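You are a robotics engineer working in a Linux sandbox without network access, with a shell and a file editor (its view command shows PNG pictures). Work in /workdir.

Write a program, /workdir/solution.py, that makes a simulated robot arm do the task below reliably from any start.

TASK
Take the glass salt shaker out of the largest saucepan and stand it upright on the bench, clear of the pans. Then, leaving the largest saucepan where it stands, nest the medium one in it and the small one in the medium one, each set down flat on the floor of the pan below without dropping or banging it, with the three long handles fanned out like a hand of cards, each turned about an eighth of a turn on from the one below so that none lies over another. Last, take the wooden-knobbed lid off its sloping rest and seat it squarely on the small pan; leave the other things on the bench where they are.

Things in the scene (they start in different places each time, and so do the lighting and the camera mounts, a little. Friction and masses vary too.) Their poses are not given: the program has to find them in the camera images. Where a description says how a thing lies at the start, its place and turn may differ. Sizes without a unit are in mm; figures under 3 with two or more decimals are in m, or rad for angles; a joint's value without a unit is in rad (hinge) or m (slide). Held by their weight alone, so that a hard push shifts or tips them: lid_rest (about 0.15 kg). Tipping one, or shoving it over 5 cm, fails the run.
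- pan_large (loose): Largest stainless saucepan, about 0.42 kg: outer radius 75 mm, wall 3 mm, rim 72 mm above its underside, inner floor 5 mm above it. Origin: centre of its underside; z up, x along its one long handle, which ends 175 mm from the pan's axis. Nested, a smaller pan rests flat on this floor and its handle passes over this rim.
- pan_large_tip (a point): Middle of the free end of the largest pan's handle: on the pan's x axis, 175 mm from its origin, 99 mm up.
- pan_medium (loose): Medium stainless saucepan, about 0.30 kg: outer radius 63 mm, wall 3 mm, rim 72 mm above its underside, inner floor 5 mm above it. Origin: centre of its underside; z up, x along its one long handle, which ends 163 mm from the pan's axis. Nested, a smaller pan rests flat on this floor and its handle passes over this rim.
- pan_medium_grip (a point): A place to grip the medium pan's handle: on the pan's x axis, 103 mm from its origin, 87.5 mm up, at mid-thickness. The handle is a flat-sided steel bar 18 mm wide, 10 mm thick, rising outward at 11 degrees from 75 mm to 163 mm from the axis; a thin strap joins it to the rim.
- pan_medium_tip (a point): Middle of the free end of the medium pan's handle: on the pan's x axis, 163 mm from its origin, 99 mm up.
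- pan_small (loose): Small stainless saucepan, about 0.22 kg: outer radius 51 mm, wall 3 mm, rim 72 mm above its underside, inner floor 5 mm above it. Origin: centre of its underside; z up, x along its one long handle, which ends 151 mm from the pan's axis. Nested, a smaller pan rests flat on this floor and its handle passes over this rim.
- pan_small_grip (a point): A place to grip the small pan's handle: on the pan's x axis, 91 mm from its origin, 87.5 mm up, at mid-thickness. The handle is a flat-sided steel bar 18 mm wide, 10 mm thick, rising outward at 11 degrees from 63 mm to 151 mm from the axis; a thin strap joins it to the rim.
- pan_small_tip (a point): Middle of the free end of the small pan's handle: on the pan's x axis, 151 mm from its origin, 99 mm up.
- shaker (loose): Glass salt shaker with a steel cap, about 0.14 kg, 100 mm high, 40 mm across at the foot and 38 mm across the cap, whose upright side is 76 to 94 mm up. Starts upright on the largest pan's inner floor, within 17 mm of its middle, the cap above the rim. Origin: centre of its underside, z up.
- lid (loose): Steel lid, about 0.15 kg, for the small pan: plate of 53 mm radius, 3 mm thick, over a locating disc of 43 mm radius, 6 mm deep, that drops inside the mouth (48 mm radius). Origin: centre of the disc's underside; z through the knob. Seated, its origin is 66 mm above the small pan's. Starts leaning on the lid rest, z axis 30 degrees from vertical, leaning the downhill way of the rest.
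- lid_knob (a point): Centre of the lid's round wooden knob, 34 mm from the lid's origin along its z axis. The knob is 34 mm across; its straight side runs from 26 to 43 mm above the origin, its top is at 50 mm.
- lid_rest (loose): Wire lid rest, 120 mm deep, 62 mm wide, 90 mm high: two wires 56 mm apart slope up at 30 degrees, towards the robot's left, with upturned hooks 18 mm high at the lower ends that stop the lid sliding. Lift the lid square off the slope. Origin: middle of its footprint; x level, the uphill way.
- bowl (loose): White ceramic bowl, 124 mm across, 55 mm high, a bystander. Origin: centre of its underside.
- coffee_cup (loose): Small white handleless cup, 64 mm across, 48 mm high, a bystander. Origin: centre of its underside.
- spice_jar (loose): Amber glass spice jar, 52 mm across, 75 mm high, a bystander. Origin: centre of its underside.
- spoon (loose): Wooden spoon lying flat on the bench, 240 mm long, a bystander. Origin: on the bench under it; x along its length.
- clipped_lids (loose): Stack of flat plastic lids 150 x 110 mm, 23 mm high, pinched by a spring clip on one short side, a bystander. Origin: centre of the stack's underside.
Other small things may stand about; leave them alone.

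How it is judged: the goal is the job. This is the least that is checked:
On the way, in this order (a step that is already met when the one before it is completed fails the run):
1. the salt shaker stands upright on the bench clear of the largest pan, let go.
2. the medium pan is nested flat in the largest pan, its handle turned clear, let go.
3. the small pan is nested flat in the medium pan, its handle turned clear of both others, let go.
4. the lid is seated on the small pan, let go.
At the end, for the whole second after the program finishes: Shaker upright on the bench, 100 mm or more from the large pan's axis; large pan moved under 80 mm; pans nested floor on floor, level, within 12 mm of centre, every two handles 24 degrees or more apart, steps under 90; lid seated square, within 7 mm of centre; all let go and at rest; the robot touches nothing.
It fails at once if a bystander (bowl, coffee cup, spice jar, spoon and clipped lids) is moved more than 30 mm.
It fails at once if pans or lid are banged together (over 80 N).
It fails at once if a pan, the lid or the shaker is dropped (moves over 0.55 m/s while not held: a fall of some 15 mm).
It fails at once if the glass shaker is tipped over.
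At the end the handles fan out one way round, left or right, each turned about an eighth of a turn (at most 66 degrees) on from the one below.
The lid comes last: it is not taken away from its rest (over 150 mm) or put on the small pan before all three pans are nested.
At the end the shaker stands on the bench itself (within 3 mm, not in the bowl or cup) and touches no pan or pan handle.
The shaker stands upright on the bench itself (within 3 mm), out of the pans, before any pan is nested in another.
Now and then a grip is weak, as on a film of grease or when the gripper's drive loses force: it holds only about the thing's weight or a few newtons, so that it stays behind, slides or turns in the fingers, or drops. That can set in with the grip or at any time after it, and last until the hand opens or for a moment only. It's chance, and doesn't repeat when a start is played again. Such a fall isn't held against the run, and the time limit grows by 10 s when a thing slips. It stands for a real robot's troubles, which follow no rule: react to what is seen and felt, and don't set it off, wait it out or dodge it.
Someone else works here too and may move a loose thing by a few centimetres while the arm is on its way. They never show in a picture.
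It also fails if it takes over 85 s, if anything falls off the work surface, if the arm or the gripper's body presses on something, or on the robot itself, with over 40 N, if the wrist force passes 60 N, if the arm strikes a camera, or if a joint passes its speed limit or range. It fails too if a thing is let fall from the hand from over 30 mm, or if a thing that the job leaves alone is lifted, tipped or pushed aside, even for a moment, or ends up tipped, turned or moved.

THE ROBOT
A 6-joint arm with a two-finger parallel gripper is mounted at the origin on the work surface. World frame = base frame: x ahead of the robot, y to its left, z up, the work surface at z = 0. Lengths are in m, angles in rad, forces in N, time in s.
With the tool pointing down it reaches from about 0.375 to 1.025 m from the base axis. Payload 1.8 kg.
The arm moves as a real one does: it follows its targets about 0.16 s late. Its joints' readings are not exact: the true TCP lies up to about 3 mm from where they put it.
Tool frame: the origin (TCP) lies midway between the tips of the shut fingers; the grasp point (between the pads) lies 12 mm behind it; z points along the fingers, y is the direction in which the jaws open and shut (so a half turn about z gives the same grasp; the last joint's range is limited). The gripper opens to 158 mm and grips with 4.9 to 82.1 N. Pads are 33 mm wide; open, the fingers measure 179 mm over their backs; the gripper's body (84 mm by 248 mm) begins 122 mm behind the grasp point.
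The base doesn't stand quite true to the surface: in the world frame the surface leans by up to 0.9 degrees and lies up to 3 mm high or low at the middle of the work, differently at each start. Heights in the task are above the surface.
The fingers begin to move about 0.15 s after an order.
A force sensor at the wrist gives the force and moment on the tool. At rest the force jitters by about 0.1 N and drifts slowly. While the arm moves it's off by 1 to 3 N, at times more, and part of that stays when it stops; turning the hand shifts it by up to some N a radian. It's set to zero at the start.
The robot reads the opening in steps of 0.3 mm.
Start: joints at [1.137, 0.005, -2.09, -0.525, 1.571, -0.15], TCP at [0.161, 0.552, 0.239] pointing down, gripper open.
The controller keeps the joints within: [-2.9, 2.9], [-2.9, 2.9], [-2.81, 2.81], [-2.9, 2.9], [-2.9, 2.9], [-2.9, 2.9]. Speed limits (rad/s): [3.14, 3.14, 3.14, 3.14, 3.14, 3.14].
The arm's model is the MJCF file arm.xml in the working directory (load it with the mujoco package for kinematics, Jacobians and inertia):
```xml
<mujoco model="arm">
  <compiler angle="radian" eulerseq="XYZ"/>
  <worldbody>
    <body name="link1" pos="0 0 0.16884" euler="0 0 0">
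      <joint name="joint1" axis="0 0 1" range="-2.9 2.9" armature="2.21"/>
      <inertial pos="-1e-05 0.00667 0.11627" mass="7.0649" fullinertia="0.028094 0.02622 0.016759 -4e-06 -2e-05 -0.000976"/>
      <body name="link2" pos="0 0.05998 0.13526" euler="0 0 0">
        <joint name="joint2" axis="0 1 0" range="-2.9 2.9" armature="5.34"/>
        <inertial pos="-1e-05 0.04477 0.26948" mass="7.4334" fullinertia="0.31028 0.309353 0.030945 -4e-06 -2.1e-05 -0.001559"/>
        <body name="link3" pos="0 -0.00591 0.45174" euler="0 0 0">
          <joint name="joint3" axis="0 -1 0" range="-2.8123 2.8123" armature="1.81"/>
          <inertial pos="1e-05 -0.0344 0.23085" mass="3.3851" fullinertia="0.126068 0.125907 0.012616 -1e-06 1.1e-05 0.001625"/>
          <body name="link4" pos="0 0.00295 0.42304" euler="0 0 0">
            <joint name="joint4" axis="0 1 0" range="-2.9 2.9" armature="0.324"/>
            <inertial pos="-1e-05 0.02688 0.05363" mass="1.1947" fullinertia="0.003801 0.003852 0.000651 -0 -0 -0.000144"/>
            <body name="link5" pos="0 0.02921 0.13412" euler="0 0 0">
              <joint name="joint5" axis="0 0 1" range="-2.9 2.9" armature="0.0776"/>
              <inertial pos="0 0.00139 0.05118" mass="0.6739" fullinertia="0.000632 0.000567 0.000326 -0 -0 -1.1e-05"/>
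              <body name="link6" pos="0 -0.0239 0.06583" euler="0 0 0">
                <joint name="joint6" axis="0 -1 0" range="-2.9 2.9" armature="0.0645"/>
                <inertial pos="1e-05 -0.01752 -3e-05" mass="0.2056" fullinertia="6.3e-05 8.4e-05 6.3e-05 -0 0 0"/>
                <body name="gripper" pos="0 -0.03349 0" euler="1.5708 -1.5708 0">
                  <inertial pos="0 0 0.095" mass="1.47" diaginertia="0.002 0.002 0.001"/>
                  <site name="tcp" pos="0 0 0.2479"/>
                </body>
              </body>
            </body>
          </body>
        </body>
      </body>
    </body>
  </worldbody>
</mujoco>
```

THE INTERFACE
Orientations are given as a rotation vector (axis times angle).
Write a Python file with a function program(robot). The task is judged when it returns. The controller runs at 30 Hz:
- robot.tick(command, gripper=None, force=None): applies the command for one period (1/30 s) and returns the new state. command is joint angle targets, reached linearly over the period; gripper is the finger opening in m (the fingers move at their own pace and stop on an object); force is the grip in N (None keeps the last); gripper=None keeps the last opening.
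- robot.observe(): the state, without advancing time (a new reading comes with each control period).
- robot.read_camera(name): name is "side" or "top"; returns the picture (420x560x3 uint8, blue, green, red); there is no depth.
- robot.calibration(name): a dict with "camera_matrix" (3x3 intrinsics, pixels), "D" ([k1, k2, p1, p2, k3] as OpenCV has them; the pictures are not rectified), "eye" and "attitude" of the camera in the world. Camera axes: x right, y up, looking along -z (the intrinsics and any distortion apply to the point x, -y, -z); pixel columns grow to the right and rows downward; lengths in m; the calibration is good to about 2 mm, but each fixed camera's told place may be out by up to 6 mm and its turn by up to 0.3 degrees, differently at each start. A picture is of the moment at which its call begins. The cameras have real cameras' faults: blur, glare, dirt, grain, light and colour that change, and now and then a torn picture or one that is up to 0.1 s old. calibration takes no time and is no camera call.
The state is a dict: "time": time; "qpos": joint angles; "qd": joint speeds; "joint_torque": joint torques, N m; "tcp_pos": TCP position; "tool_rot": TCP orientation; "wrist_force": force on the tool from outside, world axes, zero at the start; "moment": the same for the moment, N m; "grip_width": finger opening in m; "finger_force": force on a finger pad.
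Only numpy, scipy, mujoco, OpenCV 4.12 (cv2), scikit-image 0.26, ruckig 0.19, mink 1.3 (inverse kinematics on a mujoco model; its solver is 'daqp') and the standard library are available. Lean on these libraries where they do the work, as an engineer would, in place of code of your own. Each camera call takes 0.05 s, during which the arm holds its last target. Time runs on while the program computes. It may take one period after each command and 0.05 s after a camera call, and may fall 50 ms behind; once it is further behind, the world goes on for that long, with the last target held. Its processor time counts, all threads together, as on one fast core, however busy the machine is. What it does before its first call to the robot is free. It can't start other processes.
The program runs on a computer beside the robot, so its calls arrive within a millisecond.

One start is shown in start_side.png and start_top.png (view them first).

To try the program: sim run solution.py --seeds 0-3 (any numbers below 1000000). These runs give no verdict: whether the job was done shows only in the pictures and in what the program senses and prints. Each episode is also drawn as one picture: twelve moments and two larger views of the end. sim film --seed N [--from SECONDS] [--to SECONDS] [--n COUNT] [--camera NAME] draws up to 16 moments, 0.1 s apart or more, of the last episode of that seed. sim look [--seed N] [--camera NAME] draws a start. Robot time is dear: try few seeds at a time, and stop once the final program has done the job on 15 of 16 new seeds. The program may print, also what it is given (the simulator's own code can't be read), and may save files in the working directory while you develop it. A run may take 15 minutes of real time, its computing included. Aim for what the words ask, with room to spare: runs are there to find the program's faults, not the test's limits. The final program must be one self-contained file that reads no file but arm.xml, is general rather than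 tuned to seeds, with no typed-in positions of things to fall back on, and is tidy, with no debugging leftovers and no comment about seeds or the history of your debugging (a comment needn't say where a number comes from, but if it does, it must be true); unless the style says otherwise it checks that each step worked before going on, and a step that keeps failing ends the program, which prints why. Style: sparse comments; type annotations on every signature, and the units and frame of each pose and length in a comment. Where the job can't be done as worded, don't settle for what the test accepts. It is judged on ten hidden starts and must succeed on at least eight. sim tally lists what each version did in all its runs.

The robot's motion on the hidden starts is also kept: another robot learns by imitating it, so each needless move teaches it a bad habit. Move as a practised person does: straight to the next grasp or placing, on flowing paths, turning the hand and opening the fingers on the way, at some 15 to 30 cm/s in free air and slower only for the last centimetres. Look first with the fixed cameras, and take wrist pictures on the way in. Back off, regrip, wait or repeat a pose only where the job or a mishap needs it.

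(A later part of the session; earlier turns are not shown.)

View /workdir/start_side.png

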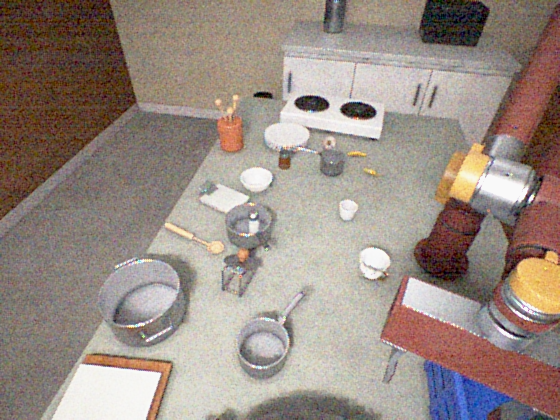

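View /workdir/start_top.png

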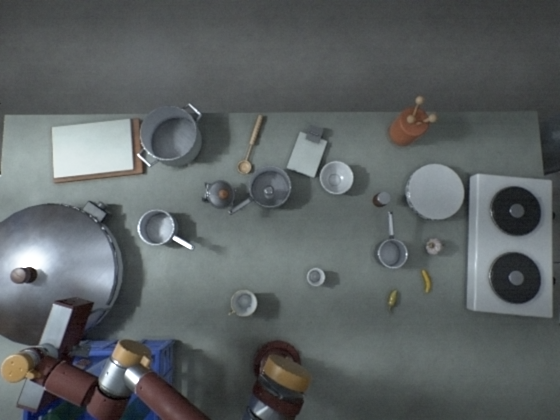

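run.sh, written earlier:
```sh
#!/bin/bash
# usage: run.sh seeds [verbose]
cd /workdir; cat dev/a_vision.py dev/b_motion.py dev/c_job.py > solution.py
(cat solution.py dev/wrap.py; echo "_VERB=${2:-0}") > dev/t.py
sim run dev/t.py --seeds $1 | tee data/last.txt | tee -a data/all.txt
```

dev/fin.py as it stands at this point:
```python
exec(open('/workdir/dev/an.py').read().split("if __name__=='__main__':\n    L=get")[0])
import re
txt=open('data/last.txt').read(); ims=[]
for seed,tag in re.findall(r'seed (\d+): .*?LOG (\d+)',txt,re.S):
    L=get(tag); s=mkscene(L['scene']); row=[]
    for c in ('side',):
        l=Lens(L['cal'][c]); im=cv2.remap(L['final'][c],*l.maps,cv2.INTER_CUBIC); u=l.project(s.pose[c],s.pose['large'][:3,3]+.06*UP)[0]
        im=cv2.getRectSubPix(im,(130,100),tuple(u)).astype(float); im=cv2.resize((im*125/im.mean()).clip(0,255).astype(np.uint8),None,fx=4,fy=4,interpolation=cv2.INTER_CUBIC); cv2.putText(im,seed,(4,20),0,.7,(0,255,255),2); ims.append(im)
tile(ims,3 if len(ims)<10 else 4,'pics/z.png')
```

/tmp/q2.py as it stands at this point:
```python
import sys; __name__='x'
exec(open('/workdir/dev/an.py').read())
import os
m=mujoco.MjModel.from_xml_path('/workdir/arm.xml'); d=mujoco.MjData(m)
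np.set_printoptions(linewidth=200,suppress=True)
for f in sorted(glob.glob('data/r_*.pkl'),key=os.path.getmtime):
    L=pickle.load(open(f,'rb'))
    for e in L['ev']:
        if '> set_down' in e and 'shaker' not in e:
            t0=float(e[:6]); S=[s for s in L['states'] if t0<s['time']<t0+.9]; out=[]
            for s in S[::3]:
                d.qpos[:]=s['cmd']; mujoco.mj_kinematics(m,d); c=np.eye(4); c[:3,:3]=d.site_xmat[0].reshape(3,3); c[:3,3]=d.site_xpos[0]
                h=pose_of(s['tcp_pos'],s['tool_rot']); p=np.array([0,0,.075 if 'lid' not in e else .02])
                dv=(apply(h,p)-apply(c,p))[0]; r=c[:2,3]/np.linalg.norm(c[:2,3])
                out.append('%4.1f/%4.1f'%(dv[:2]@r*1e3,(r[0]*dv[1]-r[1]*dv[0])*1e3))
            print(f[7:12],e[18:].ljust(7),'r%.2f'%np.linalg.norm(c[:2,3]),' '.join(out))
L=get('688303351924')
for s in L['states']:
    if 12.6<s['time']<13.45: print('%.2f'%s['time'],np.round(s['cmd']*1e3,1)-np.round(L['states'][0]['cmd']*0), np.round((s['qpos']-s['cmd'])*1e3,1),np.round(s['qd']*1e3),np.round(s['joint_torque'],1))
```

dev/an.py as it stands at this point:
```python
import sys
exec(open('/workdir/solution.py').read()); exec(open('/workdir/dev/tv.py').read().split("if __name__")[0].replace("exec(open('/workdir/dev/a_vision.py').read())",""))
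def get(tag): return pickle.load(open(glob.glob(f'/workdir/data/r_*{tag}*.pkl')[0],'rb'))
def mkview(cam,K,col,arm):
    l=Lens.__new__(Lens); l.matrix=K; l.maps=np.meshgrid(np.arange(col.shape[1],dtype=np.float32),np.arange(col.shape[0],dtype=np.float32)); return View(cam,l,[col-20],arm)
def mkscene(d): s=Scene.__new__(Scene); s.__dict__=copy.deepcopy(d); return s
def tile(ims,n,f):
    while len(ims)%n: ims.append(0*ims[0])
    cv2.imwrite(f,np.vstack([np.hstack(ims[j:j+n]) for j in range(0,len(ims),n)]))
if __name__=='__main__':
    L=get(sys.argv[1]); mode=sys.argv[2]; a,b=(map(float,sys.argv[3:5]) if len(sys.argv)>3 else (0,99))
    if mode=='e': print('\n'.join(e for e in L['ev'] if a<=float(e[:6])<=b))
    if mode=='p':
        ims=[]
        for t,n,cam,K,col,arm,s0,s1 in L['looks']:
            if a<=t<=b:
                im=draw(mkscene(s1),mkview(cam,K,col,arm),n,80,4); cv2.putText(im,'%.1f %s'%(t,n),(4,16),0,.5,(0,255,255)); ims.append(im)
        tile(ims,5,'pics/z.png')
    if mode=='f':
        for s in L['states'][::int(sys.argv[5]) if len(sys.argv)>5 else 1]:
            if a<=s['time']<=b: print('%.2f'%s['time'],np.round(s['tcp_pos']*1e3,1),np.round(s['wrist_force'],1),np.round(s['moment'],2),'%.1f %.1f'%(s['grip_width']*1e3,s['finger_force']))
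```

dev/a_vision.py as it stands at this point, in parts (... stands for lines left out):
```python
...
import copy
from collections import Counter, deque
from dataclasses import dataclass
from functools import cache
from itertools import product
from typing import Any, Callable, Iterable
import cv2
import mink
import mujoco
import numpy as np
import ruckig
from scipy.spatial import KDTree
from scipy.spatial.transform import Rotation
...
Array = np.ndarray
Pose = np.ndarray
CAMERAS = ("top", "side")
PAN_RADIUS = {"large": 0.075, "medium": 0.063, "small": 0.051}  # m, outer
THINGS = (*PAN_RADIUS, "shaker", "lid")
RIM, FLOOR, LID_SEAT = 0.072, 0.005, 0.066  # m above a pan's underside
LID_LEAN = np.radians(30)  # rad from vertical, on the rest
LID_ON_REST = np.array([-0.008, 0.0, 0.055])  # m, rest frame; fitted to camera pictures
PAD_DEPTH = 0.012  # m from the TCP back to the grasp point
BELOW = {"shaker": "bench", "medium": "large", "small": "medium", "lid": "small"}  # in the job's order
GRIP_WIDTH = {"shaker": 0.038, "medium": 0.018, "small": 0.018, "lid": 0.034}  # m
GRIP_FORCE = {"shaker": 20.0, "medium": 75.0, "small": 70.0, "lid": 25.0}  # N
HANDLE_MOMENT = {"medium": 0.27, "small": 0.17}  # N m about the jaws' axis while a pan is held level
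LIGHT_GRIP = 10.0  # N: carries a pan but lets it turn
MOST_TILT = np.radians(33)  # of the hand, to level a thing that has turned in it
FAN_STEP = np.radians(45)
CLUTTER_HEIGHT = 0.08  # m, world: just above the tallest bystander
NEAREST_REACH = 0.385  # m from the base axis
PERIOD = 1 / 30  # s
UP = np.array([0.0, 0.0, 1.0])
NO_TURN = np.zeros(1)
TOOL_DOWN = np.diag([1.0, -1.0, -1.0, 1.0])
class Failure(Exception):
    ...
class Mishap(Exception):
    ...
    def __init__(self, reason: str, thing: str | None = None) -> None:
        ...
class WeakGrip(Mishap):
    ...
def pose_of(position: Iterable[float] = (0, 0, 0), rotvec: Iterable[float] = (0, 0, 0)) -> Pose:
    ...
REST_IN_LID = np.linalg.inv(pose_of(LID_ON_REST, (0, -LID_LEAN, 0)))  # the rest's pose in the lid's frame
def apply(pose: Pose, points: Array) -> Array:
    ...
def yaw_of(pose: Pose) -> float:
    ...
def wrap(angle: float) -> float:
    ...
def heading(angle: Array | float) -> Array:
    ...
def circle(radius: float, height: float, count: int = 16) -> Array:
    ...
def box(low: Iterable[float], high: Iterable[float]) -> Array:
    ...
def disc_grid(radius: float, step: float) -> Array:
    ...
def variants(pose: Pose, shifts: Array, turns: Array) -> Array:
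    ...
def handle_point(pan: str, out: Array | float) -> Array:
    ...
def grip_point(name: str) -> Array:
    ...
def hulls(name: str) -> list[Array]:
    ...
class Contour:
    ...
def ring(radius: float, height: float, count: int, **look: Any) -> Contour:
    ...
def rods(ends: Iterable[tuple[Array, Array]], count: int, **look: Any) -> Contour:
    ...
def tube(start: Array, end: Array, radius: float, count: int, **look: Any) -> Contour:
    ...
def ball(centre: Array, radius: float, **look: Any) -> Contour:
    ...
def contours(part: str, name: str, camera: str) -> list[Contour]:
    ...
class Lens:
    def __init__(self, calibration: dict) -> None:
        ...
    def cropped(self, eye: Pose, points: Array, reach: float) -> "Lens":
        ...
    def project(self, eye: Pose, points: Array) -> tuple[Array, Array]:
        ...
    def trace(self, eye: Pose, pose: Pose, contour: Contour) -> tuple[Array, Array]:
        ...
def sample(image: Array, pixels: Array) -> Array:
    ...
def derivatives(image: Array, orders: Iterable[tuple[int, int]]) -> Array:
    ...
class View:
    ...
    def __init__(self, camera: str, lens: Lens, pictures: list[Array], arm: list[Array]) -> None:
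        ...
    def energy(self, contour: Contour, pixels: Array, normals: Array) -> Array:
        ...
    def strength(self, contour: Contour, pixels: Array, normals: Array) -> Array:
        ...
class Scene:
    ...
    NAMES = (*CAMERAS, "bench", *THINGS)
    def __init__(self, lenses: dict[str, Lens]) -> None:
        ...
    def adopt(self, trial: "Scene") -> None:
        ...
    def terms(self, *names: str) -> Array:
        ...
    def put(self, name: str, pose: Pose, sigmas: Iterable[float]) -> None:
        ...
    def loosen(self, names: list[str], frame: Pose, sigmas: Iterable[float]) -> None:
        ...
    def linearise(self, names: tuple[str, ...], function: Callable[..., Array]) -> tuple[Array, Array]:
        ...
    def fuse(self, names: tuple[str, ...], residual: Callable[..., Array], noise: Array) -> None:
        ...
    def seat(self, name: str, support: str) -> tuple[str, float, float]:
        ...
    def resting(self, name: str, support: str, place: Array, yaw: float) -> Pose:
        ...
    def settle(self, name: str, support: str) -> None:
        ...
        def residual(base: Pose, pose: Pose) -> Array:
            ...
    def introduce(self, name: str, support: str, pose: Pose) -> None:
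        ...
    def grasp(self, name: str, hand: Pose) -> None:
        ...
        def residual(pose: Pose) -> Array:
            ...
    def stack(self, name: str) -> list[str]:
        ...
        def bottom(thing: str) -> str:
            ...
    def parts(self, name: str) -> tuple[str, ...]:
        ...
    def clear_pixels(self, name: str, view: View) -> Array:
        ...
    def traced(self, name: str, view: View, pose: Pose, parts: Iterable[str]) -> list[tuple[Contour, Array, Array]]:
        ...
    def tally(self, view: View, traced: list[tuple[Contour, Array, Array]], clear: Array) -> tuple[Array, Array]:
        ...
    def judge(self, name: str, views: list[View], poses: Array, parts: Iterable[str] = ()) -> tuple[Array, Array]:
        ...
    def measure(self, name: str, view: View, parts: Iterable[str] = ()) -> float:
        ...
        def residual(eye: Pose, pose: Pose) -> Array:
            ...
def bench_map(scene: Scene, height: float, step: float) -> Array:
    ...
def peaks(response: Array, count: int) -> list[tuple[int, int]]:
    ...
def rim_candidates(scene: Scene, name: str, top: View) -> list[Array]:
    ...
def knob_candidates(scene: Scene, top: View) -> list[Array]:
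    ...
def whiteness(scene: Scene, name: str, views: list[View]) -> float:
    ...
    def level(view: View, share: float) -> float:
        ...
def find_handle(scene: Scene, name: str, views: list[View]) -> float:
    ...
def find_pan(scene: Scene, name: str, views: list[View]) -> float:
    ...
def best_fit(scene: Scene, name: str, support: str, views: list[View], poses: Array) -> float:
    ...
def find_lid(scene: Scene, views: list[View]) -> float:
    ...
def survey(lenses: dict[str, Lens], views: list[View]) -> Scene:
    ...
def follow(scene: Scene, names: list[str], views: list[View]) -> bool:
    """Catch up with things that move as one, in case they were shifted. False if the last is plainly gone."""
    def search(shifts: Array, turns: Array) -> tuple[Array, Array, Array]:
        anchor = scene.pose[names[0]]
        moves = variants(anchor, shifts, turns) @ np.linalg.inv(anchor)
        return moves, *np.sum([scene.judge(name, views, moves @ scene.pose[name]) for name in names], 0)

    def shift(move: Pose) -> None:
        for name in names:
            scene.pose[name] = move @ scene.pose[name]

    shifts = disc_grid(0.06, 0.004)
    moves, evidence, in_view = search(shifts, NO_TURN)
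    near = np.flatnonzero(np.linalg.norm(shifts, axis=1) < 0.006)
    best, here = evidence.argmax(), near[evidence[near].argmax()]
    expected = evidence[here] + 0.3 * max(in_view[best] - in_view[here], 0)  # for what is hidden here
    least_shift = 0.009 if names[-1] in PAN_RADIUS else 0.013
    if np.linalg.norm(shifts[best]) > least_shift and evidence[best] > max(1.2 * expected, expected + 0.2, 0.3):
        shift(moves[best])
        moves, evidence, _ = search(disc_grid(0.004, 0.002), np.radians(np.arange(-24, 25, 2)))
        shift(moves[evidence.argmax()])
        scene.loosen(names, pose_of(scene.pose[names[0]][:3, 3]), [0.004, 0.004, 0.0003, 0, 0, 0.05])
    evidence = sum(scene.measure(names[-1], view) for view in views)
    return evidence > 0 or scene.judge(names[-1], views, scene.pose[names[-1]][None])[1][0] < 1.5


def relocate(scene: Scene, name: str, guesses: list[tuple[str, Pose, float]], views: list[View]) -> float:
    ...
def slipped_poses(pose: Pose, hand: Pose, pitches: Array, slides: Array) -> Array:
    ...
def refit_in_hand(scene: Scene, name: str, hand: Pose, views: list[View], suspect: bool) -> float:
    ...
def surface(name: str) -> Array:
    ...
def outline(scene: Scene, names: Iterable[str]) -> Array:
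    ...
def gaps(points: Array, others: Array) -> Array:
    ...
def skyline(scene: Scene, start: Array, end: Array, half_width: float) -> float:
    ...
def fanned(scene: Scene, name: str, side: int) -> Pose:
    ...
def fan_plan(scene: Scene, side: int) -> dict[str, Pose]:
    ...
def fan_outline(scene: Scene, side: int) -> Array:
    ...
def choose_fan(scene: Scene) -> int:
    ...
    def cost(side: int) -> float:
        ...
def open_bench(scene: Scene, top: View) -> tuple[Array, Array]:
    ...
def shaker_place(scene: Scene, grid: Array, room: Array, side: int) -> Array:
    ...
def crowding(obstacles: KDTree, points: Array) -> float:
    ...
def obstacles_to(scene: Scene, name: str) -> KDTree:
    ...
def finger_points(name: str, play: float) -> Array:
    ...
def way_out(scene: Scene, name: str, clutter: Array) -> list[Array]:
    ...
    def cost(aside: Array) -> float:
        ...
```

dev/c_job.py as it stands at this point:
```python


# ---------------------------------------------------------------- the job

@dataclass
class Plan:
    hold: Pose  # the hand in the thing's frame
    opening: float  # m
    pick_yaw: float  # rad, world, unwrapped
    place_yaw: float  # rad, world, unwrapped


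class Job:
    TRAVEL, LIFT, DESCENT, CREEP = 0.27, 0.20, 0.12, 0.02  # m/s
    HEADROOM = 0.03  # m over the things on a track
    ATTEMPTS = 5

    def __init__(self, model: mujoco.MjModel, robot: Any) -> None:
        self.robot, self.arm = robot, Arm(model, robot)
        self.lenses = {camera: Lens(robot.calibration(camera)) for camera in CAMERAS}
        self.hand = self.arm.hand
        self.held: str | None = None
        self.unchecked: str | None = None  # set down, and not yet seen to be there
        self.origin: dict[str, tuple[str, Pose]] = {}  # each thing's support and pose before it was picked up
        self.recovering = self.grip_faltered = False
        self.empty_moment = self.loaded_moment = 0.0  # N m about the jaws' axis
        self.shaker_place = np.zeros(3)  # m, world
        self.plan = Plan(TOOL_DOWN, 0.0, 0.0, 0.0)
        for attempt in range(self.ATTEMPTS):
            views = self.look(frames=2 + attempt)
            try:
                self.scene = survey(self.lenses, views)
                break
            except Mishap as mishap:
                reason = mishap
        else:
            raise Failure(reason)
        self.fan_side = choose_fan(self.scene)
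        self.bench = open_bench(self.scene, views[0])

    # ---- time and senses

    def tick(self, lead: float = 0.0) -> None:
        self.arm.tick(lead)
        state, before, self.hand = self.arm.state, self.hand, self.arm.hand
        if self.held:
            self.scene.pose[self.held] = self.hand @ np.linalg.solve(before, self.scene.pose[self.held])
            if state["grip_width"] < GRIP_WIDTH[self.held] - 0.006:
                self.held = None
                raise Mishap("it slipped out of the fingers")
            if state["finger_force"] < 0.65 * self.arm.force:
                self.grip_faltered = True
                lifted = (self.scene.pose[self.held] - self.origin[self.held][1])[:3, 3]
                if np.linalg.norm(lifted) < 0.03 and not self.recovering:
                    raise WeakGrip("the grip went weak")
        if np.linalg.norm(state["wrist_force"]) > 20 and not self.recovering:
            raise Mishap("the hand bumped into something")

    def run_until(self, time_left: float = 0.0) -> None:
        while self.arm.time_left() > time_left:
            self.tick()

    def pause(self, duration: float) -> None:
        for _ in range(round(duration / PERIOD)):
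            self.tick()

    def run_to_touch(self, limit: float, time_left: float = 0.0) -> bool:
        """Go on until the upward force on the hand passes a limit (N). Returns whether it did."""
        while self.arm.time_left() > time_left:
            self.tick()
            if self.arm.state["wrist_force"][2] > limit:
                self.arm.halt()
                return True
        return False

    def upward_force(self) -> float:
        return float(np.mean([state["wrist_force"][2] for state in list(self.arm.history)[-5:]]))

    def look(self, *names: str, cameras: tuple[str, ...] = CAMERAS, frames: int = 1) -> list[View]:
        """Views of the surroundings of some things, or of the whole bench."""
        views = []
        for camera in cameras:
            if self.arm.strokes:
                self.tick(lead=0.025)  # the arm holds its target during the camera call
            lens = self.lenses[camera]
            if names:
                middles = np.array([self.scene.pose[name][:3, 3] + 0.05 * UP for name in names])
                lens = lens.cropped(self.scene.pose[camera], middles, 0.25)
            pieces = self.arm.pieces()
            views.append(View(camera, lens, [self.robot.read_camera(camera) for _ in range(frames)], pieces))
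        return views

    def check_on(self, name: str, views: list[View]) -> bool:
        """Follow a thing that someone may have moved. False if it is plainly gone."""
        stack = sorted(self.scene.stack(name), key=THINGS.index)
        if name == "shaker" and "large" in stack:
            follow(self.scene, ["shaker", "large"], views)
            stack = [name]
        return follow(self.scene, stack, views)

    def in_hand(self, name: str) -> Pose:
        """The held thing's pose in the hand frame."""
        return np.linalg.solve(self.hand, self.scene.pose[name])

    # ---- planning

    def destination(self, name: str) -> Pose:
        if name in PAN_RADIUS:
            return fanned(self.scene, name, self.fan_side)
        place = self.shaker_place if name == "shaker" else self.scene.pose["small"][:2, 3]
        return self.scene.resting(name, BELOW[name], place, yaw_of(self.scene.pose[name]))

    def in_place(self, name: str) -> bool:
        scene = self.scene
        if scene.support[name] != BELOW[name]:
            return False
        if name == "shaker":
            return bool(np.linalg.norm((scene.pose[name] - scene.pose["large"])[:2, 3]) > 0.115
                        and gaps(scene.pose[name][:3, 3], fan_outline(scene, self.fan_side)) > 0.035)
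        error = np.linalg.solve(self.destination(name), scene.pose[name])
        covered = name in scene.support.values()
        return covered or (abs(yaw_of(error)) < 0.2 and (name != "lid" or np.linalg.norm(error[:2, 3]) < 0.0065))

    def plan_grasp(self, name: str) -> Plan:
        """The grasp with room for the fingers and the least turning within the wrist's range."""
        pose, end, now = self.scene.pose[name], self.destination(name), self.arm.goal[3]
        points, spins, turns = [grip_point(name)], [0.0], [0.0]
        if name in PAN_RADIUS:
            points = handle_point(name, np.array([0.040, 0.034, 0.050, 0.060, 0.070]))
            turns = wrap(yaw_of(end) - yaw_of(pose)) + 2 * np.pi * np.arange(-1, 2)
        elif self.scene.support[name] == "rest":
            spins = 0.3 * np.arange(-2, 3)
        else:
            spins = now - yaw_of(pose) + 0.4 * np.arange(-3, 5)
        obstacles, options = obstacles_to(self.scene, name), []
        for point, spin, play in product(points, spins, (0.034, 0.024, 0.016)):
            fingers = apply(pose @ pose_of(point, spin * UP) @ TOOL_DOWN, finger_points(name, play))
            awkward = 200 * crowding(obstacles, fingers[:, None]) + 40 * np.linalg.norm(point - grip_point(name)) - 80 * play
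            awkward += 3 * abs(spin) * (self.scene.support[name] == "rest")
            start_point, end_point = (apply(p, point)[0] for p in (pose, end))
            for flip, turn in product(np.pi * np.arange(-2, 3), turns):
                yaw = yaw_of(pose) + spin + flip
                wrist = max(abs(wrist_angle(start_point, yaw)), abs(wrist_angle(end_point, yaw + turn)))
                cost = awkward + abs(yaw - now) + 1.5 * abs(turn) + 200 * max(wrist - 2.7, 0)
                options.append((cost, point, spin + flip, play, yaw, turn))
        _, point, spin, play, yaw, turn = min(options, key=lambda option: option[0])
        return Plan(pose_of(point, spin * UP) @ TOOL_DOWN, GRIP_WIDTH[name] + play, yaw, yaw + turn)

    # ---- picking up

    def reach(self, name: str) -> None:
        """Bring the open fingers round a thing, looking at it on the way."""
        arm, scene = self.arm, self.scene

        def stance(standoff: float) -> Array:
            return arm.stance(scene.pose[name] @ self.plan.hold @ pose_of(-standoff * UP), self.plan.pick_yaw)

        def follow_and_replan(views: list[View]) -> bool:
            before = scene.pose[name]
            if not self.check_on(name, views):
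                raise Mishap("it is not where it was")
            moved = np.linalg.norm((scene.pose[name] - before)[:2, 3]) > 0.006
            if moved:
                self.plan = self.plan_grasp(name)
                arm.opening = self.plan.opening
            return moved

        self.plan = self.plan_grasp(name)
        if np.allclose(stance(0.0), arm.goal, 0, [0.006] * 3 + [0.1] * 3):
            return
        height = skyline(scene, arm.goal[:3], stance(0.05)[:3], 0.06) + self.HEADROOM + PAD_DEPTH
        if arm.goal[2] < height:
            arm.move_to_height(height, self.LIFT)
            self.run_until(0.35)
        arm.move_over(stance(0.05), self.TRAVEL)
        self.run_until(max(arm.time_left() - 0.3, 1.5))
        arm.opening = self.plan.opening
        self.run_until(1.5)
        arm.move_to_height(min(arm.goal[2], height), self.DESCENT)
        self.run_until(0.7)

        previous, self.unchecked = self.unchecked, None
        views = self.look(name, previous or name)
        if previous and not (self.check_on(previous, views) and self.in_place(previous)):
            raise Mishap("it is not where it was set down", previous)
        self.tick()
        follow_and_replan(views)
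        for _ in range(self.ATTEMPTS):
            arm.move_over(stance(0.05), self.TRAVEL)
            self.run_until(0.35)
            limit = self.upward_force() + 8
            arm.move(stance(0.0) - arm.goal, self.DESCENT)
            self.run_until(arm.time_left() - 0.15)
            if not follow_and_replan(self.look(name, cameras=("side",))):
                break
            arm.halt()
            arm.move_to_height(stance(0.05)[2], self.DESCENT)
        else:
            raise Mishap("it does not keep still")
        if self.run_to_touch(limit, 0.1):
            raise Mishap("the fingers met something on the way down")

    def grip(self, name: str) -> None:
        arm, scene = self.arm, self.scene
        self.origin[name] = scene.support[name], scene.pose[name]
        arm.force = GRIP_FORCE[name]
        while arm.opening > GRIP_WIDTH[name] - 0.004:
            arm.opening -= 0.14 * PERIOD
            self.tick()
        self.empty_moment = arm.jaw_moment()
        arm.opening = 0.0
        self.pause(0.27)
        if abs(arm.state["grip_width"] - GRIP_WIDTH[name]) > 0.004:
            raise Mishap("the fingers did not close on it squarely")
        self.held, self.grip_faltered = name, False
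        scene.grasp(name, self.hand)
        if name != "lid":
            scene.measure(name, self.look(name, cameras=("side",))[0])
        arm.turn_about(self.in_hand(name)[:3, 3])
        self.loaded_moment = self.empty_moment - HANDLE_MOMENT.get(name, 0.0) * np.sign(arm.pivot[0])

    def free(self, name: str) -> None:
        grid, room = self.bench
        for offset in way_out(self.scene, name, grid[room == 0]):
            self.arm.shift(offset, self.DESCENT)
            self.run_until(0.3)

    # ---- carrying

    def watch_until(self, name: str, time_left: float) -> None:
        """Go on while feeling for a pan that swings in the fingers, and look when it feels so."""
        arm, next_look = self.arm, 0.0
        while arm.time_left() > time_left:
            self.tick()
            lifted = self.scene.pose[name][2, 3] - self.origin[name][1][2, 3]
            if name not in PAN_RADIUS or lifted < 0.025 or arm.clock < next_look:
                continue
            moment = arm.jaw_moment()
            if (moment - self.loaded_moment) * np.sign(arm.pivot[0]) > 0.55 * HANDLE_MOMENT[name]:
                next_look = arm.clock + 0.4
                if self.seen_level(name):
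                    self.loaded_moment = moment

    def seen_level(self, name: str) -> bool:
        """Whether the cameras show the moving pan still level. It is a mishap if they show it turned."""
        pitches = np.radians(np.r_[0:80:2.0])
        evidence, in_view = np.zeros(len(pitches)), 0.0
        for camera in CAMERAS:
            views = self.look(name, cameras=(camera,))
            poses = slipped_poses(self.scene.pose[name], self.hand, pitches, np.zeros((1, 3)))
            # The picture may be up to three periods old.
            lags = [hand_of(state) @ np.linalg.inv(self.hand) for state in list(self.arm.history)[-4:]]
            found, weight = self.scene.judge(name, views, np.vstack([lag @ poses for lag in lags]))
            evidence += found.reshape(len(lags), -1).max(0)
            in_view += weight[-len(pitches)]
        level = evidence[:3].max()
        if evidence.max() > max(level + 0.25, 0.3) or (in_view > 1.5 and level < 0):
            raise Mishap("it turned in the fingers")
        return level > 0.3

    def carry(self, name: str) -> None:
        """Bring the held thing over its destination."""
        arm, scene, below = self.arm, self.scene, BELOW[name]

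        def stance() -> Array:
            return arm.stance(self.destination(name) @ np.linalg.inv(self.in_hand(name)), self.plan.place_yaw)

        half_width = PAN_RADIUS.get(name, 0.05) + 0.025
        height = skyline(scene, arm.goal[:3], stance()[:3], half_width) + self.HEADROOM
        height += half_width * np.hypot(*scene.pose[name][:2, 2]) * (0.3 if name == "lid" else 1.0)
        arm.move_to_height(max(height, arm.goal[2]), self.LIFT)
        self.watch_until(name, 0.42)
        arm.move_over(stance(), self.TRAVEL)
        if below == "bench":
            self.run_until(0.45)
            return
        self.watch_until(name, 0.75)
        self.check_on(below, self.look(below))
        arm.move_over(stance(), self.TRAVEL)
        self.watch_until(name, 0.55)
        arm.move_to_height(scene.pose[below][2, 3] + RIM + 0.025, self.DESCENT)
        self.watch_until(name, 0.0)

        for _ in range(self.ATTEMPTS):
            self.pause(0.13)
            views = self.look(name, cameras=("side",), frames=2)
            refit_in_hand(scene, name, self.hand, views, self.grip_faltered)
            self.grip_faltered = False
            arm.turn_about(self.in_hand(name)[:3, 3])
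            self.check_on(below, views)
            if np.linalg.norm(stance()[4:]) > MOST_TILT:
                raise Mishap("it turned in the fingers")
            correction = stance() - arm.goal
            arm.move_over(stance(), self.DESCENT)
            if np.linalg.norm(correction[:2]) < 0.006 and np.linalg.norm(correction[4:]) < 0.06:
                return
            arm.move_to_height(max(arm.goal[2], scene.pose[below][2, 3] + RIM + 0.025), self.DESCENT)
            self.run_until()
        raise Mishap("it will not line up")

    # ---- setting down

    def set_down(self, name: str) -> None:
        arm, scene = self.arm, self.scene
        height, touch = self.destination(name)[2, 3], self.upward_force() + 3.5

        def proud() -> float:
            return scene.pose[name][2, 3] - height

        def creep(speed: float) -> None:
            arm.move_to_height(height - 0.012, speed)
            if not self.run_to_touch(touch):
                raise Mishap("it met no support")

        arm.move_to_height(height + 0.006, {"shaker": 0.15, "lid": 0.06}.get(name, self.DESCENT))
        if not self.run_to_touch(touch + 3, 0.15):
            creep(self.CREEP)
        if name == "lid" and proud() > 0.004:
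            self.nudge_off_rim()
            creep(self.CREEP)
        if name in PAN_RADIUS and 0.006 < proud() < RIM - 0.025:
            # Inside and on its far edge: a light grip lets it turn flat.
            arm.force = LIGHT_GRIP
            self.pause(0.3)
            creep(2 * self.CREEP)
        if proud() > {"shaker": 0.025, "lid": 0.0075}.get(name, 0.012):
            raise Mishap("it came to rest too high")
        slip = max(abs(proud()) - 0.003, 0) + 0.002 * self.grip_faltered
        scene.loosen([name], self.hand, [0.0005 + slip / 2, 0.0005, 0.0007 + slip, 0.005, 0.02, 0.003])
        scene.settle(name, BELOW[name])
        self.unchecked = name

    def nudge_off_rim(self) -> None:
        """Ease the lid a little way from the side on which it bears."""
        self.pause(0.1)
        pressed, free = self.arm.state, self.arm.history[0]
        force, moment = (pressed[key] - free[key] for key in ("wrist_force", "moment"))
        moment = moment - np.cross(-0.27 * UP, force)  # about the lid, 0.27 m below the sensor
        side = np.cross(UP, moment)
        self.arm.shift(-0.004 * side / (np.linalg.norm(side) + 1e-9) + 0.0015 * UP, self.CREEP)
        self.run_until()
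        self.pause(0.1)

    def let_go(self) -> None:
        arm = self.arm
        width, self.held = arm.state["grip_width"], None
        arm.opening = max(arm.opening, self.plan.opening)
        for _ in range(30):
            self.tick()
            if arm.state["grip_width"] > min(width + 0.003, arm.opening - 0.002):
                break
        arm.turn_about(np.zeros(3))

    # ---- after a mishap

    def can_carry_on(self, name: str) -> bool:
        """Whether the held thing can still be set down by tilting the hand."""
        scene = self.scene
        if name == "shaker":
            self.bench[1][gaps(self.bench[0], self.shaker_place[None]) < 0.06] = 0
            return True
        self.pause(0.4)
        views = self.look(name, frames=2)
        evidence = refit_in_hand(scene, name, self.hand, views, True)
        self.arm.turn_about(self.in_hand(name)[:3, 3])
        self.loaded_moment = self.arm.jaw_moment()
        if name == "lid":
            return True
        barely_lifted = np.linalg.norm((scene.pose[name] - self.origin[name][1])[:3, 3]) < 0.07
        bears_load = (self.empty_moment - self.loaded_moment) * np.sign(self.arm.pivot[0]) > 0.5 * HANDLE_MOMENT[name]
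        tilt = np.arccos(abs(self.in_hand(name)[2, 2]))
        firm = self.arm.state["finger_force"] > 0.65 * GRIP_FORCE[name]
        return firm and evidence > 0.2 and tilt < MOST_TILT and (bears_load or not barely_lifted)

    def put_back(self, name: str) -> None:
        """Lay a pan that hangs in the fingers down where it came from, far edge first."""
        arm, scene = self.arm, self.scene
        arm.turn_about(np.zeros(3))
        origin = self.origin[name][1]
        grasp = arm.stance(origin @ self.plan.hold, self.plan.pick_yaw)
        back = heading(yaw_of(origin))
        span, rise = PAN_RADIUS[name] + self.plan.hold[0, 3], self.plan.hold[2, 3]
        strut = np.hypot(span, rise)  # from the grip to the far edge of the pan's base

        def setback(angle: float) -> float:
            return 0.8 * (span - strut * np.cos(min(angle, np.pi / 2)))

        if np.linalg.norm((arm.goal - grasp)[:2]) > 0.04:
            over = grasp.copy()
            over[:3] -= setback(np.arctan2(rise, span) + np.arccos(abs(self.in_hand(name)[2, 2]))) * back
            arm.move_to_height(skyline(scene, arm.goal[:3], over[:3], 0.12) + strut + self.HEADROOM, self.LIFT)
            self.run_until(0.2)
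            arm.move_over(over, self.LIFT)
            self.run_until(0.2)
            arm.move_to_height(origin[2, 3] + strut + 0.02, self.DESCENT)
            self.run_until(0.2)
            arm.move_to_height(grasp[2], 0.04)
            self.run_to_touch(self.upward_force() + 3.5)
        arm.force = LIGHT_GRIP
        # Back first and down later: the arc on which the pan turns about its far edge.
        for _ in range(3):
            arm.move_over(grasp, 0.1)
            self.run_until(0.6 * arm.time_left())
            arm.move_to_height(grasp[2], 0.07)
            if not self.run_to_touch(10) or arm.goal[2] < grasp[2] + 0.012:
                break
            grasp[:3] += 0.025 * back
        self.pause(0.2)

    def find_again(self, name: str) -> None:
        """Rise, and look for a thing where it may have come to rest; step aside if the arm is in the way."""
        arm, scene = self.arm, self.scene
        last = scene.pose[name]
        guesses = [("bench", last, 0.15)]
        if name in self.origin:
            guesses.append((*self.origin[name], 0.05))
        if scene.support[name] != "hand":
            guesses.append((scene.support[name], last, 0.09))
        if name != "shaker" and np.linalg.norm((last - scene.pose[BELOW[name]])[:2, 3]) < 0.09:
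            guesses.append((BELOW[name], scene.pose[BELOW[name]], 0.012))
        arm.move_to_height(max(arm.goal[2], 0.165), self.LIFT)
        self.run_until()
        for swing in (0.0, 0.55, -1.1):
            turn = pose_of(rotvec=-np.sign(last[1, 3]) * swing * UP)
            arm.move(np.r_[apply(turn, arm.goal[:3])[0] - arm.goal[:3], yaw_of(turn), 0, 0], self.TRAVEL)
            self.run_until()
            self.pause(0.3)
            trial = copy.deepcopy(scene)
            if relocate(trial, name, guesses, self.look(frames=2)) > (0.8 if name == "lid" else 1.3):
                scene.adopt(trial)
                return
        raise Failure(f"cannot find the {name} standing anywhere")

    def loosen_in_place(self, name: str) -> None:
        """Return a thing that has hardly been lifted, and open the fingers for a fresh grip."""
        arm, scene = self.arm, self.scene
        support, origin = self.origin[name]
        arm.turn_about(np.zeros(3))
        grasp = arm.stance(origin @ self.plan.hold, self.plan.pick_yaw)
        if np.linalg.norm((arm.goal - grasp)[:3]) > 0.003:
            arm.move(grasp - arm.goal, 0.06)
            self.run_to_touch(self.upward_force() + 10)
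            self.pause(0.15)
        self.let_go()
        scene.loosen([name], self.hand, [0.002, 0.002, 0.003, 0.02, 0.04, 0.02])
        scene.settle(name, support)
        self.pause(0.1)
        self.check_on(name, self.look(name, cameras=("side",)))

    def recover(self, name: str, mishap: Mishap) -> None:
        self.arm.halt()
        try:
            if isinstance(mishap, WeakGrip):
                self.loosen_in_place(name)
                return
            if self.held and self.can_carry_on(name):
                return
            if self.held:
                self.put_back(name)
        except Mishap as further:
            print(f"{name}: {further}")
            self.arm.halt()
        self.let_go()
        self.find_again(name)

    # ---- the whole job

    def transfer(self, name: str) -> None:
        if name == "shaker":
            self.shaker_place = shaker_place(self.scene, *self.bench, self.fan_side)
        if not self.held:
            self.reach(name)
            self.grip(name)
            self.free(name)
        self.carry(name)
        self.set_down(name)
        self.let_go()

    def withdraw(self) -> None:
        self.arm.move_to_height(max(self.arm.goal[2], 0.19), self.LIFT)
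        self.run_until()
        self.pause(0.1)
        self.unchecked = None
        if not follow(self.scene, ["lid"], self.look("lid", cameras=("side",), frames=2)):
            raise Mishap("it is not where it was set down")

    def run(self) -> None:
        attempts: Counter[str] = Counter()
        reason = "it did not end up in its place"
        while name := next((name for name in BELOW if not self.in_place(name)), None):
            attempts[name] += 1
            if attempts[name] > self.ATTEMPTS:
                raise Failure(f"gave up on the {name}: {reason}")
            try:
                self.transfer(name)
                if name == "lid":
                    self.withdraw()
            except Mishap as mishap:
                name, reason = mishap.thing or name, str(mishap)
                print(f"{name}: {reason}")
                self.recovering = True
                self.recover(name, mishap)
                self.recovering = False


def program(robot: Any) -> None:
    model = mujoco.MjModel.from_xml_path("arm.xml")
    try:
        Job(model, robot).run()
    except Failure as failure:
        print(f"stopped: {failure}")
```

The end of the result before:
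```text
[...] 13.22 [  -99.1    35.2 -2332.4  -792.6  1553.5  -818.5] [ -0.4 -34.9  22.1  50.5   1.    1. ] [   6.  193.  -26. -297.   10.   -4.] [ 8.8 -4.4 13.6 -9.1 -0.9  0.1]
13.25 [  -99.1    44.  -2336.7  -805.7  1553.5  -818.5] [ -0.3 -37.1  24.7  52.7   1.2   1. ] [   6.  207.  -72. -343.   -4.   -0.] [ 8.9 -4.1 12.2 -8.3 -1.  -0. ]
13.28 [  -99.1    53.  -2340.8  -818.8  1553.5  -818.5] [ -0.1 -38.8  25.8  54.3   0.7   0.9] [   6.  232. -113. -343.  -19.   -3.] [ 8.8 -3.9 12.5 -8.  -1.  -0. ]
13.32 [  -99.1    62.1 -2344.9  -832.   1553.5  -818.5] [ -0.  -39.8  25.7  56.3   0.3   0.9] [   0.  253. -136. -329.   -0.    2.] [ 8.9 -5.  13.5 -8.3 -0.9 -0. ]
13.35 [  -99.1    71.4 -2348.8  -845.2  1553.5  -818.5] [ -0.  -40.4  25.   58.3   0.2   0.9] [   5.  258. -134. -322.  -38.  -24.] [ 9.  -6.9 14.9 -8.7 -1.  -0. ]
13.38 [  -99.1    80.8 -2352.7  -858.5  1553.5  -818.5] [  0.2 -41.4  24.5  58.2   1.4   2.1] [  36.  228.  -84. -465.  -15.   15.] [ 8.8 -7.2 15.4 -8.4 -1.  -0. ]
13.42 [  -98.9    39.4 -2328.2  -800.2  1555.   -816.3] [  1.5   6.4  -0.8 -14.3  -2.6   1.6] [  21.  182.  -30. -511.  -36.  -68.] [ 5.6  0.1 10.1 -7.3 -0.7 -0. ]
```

```bash
cd /workdir && cat > /tmp/q3.py <<'E'
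import sys; __name__='x'
exec(open('/workdir/dev/an.py').read())
from scipy.optimize import least_squares
from scipy.signal import lfilter
np.set_printoptions(linewidth=200,suppress=True,precision=3)
def prep(tag):
    S=get(tag)['states']; t=np.array([s['time'] for s in S]); c=np.array([s['cmd'] for s in S]); q=np.array([s['qpos'] for s in S]); tau=np.array([s['joint_torque'] for s in S])
    tt=np.c_[t-1/30+1e-6,t].ravel(); cc=np.stack([np.vstack([c[:1],c[:-1]]),c],1).reshape(-1,6)
    g=np.arange(t[0]-.1,t[-1],.002); C=np.stack([np.interp(g,tt,cc[:,j]) for j in range(6)],1)
    return t,q,tau,g,C
def filt(p,g,C,t):
    x=C-C[0]
    for T in p[1:]: a=np.exp(-.002/abs(T)); x=lfilter([1-a],[1,-a],x,axis=0)
    return np.stack([np.interp(t-p[0],g,x[:,j]) for j in range(6)],1)+C[0]
ims=[]
for tag in ['688303351924','669829946821','678828277652']:
    t,q,tau,g,C=prep(tag)
    r=least_squares(lambda p:(filt(p,g,C,t)-q).ravel(),[.05,.05,.04],loss='soft_l1',f_scale=.002); e=filt(r.x,g,C,t)-q
    print(tag,r.x,e.std(0)*1e3)
    im=np.full((330,1800,3),255,np.uint8); v=np.gradient(filt(r.x,g,C,t),t,axis=0)
    for k,j in enumerate((0,1,2)):
        y0=55+110*k; cv2.line(im,(0,y0),(1800,y0),(200,200,200))
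        cv2.polylines(im,[np.c_[t*52,y0-np.clip(v[:,j]*150,-50,50)].astype(np.int32)],0,(255,150,0)); cv2.polylines(im,[np.c_[t*52,y0-e[:,j]*5000].astype(np.int32)],0,(0,0,200))
    ims.append(im)
cv2.imwrite('pics/z.png',np.vstack(ims))
E
python /tmp/q3.py
```

View /workdir/pics/z.png

```text
688303351924 [0.052 0.055 0.055] [2.11  3.744 3.414 3.648 1.735 1.452]
669829946821 [0.067 0.084 0.01 ] [3.011 4.046 3.811 3.325 1.528 1.909]
678828277652 [0.05  0.055 0.056] [1.831 3.747 3.074 3.727 1.764 1.489]
```

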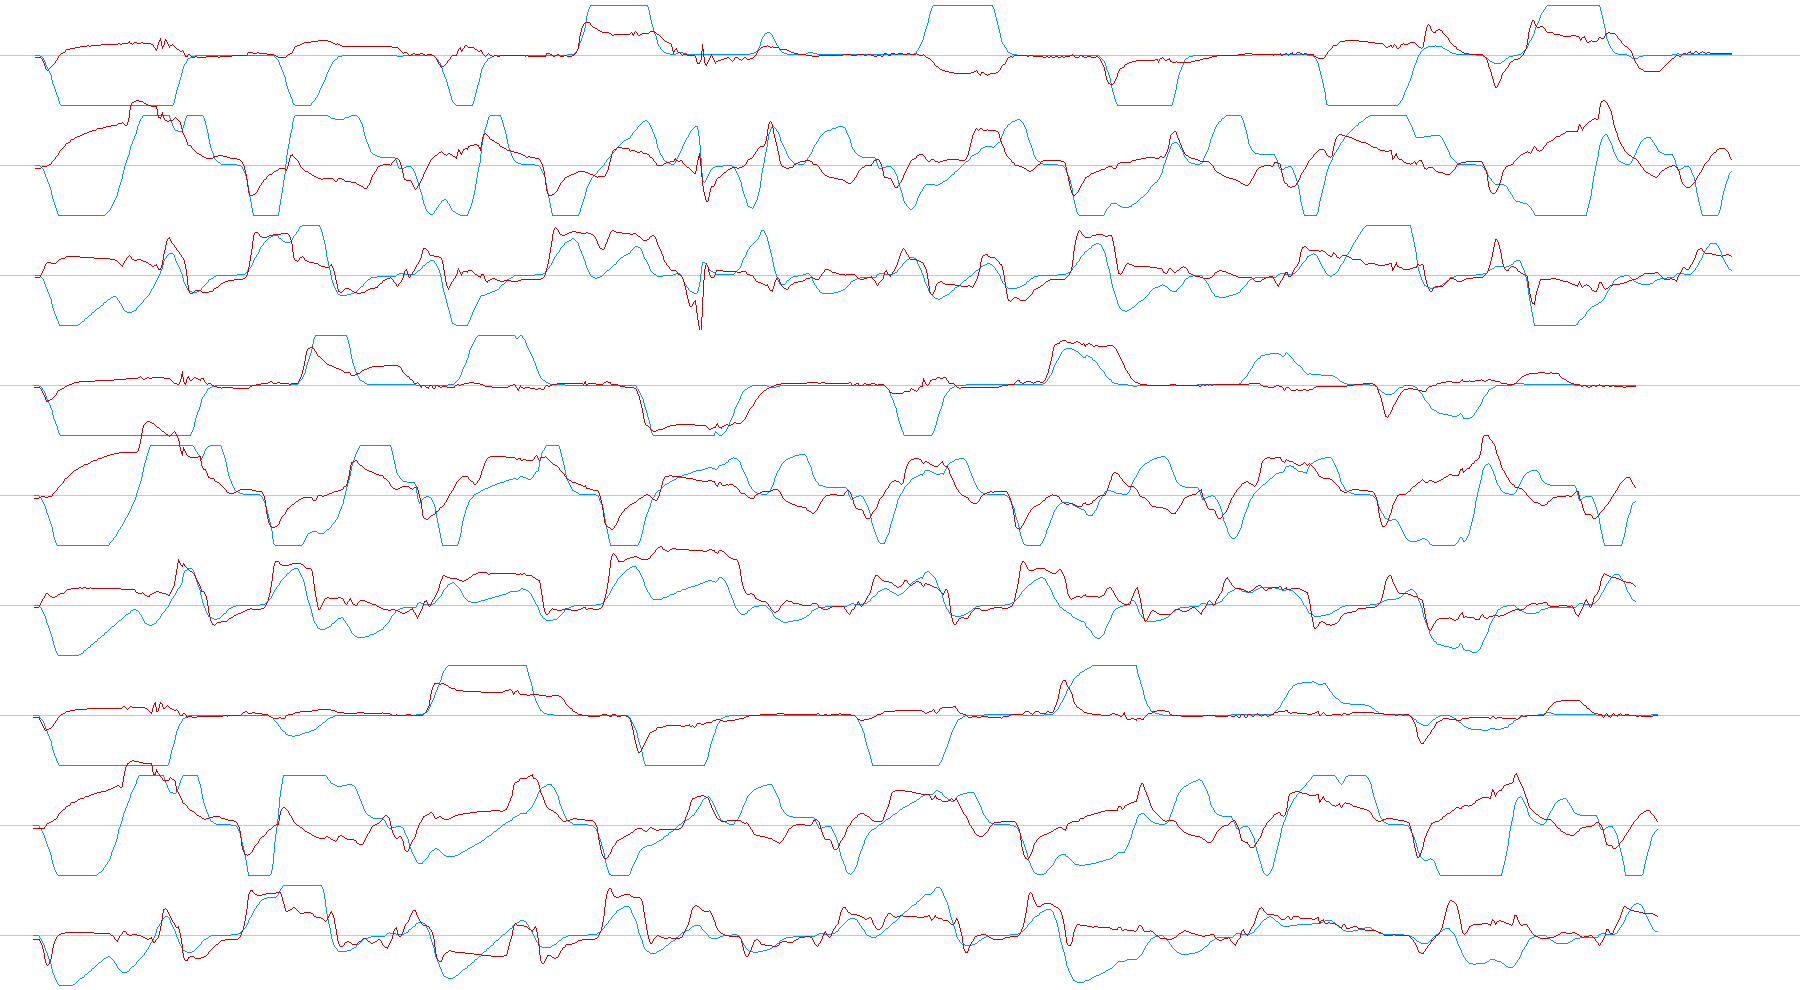

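```bash
cd /workdir && python - <<'E'
p='dev/a_vision.py'; s=open(p).read()
s=s.replace("scene.pose[names[-1]][None])[1][0] < 1.5","scene.pose[names[-1]][None])[1][0] < 2")
open(p,'w').write(s)
p='dev/c_job.py'; s=open(p).read()
s=s.replace("""        self.watch_until(name, 0.55)
        arm.move_to_height(scene""","""        # Ending straight down gets the joints' reversals, at which they stick, over with above the rim.
        self.watch_until(name, 0.27 if name in PAN_RADIUS else 0.55)
        arm.move_to_height(scene""")
open(p,'w').write(s)
E
dev/run.sh 200,204-206 0; python /tmp/q2.py | grep -v '^1[23]\.' | tail -12
```

```text
seed 200: ran (32.82 s, 0.4 s of it while the program computed)
  peaks (forces smoothed over 0.04 s; joint_speed as a share of its limit): {'wrist_N': 12.02, 'joint_speed': 0.26}
  printed:
    LOG 998926191551
      7.53   settle shaker [ -28.6 -212.    -0.5] [ 0.2 -0.1]
     12.23 > seen_level medium
     14.50   settle medium [ 1.3 -0.1  2. ] [ 0.2 -0.1]
     22.47   settle small [ 0.6 -0.8 -1.5] [ 0.1 -0.1]
     30.15   settle lid [-0.6 -1.7  1.8] [ 0. -0.]
     31.42 end
seed 204: ran (33.91 s, 0.42 s of it while the program computed)
  peaks (forces smoothed over 0.04 s; joint_speed as a share of its limit): {'wrist_N': 9.74, 'joint_speed': 0.55}
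  printed:
    LOG 018236898465
      8.06   settle shaker [-153.4  105.     2.5] [0.2 0.1]
     16.26   settle medium [-0.2 -1.3 -0.5] [-0.1 -0.1]
     24.26   settle small [-0.9 -1.5 -0. ] [-0.2 -0.1]
     31.24   settle lid [-1.3  0.4 -1.4] [-0.  -0.2]
     32.51 end
seed 205: ran (33.65 s, 0.42 s of it while the program computed)
  peaks (forces smoothed over 0.04 s; joint_speed as a share of its limit): {'wrist_N': 9.27, 'joint_speed': 0.5}; upsets: ['pan_medium was moved 21 mm at 9.0 s']
  printed:
    LOG 016528408663
      7.58   settle shaker [-138.9  165.7   -1.3] [0.1 0.1]
      9.40   follow ['medium'] True [ -2.1 -21.4  -0.3] MOVED 103 ms
     15.60   settle medium [-0.3  2.3  1. ] [-0.2  0.1]
     23.93   settle small [-0.6  0.1 -1. ] [-0. -0.]
     30.95   settle lid [-1.7 -0.1 -1.2] [ 0.1 -0.1]
     32.25 end
seed 206: ran (34.81 s, 0.47 s of it while the program computed)
  peaks (forces smoothed over 0.04 s; joint_speed as a share of its limit): {'wrist_N': 9.66, 'joint_speed': 0.42}; upsets: ['pan_medium was moved 22 mm at 8.6 s']
  printed:
    LOG 021992571718
      7.08   settle shaker [-1.541e+02  2.003e+02 -1.000e-01] [0.1 0.1]
      8.93   follow ['medium'] True [-8.  20.5 -0. ] MOVED 84 ms
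     15.09   settle medium [ 0.1  0.7 -1.7] [0. 0.]
     22.76   refit small False 0.51 [-5.8 -0.1 -5.6] [-0.  -2.2  0. ] !!
     24.19   settle small [ 0.7  0.8 -0.7] [0.1 0. ]
     32.11   settle lid [ 1.5 -0.  -2.1] [0.2 0. ]
     33.41 end
seed 200 drawn, picture: /workdir/pics/film_81_200.png
seed 204 drawn, picture: /workdir/pics/film_81_204.png
seed 205 drawn, picture: /workdir/pics/film_81_205.png
seed 206 drawn, picture: /workdir/pics/film_81_206.png
4 run
99892 medium  r0.52  0.9/-0.1  0.7/-0.2  0.8/ 0.0  1.7/-0.2  0.5/ 0.0 -0.2/ 0.1  0.1/ 0.0  0.2/ 0.0  0.2/-0.0
99892 small   r0.45  0.1/ 0.1  0.3/-0.2  1.0/-0.3  1.3/-0.4  0.4/-0.2  0.1/-0.2  0.3/-0.2  0.4/-0.2  0.5/-0.2
99892 lid     r0.44  1.1/-0.3  1.1/ 0.3  1.2/ 0.3  0.5/ 0.4 -0.1/ 0.5 -0.2/ 0.5 -0.6/ 0.6  0.1/ 0.1  1.0/-0.1
01652 medium  r0.45  0.6/ 0.2 -1.3/ 0.9 -0.4/ 0.5  1.3/-0.2  0.5/-0.2  0.2/-0.2  0.5/-0.3  0.6/-0.3  0.7/-0.3
01652 small   r0.47  0.5/-0.1 -0.2/ 0.1  1.1/-0.1  1.0/-0.0  0.4/ 0.0  0.3/ 0.0  0.3/-0.0  0.5/-0.0  0.6/-0.1
01652 lid     r0.55  0.4/ 0.4  0.4/-1.2  0.7/-1.3  0.3/-1.3 -0.2/-1.2 -0.2/-1.2 -0.6/-1.2 -0.3/-1.2  0.4/-1.3
01823 medium  r0.46  0.7/ 0.0  1.2/-0.5  1.5/-0.4  1.4/-0.4  0.5/-0.3  0.2/-0.2  0.3/-0.2  0.5/-0.3  0.6/-0.3
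01823 small   r0.42  0.5/ 0.1  1.2/ 0.4  1.1/ 0.4  1.8/ 0.3  0.5/ 0.5  0.1/ 0.6  0.3/ 0.6  0.4/ 0.5  0.5/ 0.5
01823 lid     r0.52  0.5/-0.0 -0.4/-0.4  0.7/-1.0  0.5/-1.2 -0.2/-1.1 -0.2/-1.2 -0.6/-1.2 -0.1/-1.2  0.3/-1.3
02199 medium  r0.61  0.5/-0.0 -0.2/-0.0  1.1/-0.2  1.6/-0.2  0.1/-0.1 -0.7/ 0.0 -0.4/-0.0 -0.3/-0.0 -0.4/-0.1
02199 small   r0.66  0.5/ 0.1 -1.4/ 0.8 -4.0/ 1.9 -2.3/ 3.3 -1.9/ 3.7 -2.1/ 2.6  3.3/ 1.0  1.4/ 0.5 -0.4/ 0.4
02199 lid     r0.57  0.7/-1.0 -0.2/-2.7  0.1/-2.8  0.2/ 0.2 -0.3/ 1.3 -0.2/ 1.6 -0.5/ 1.9 -0.4/ 1.8  0.3/ 1.2
```

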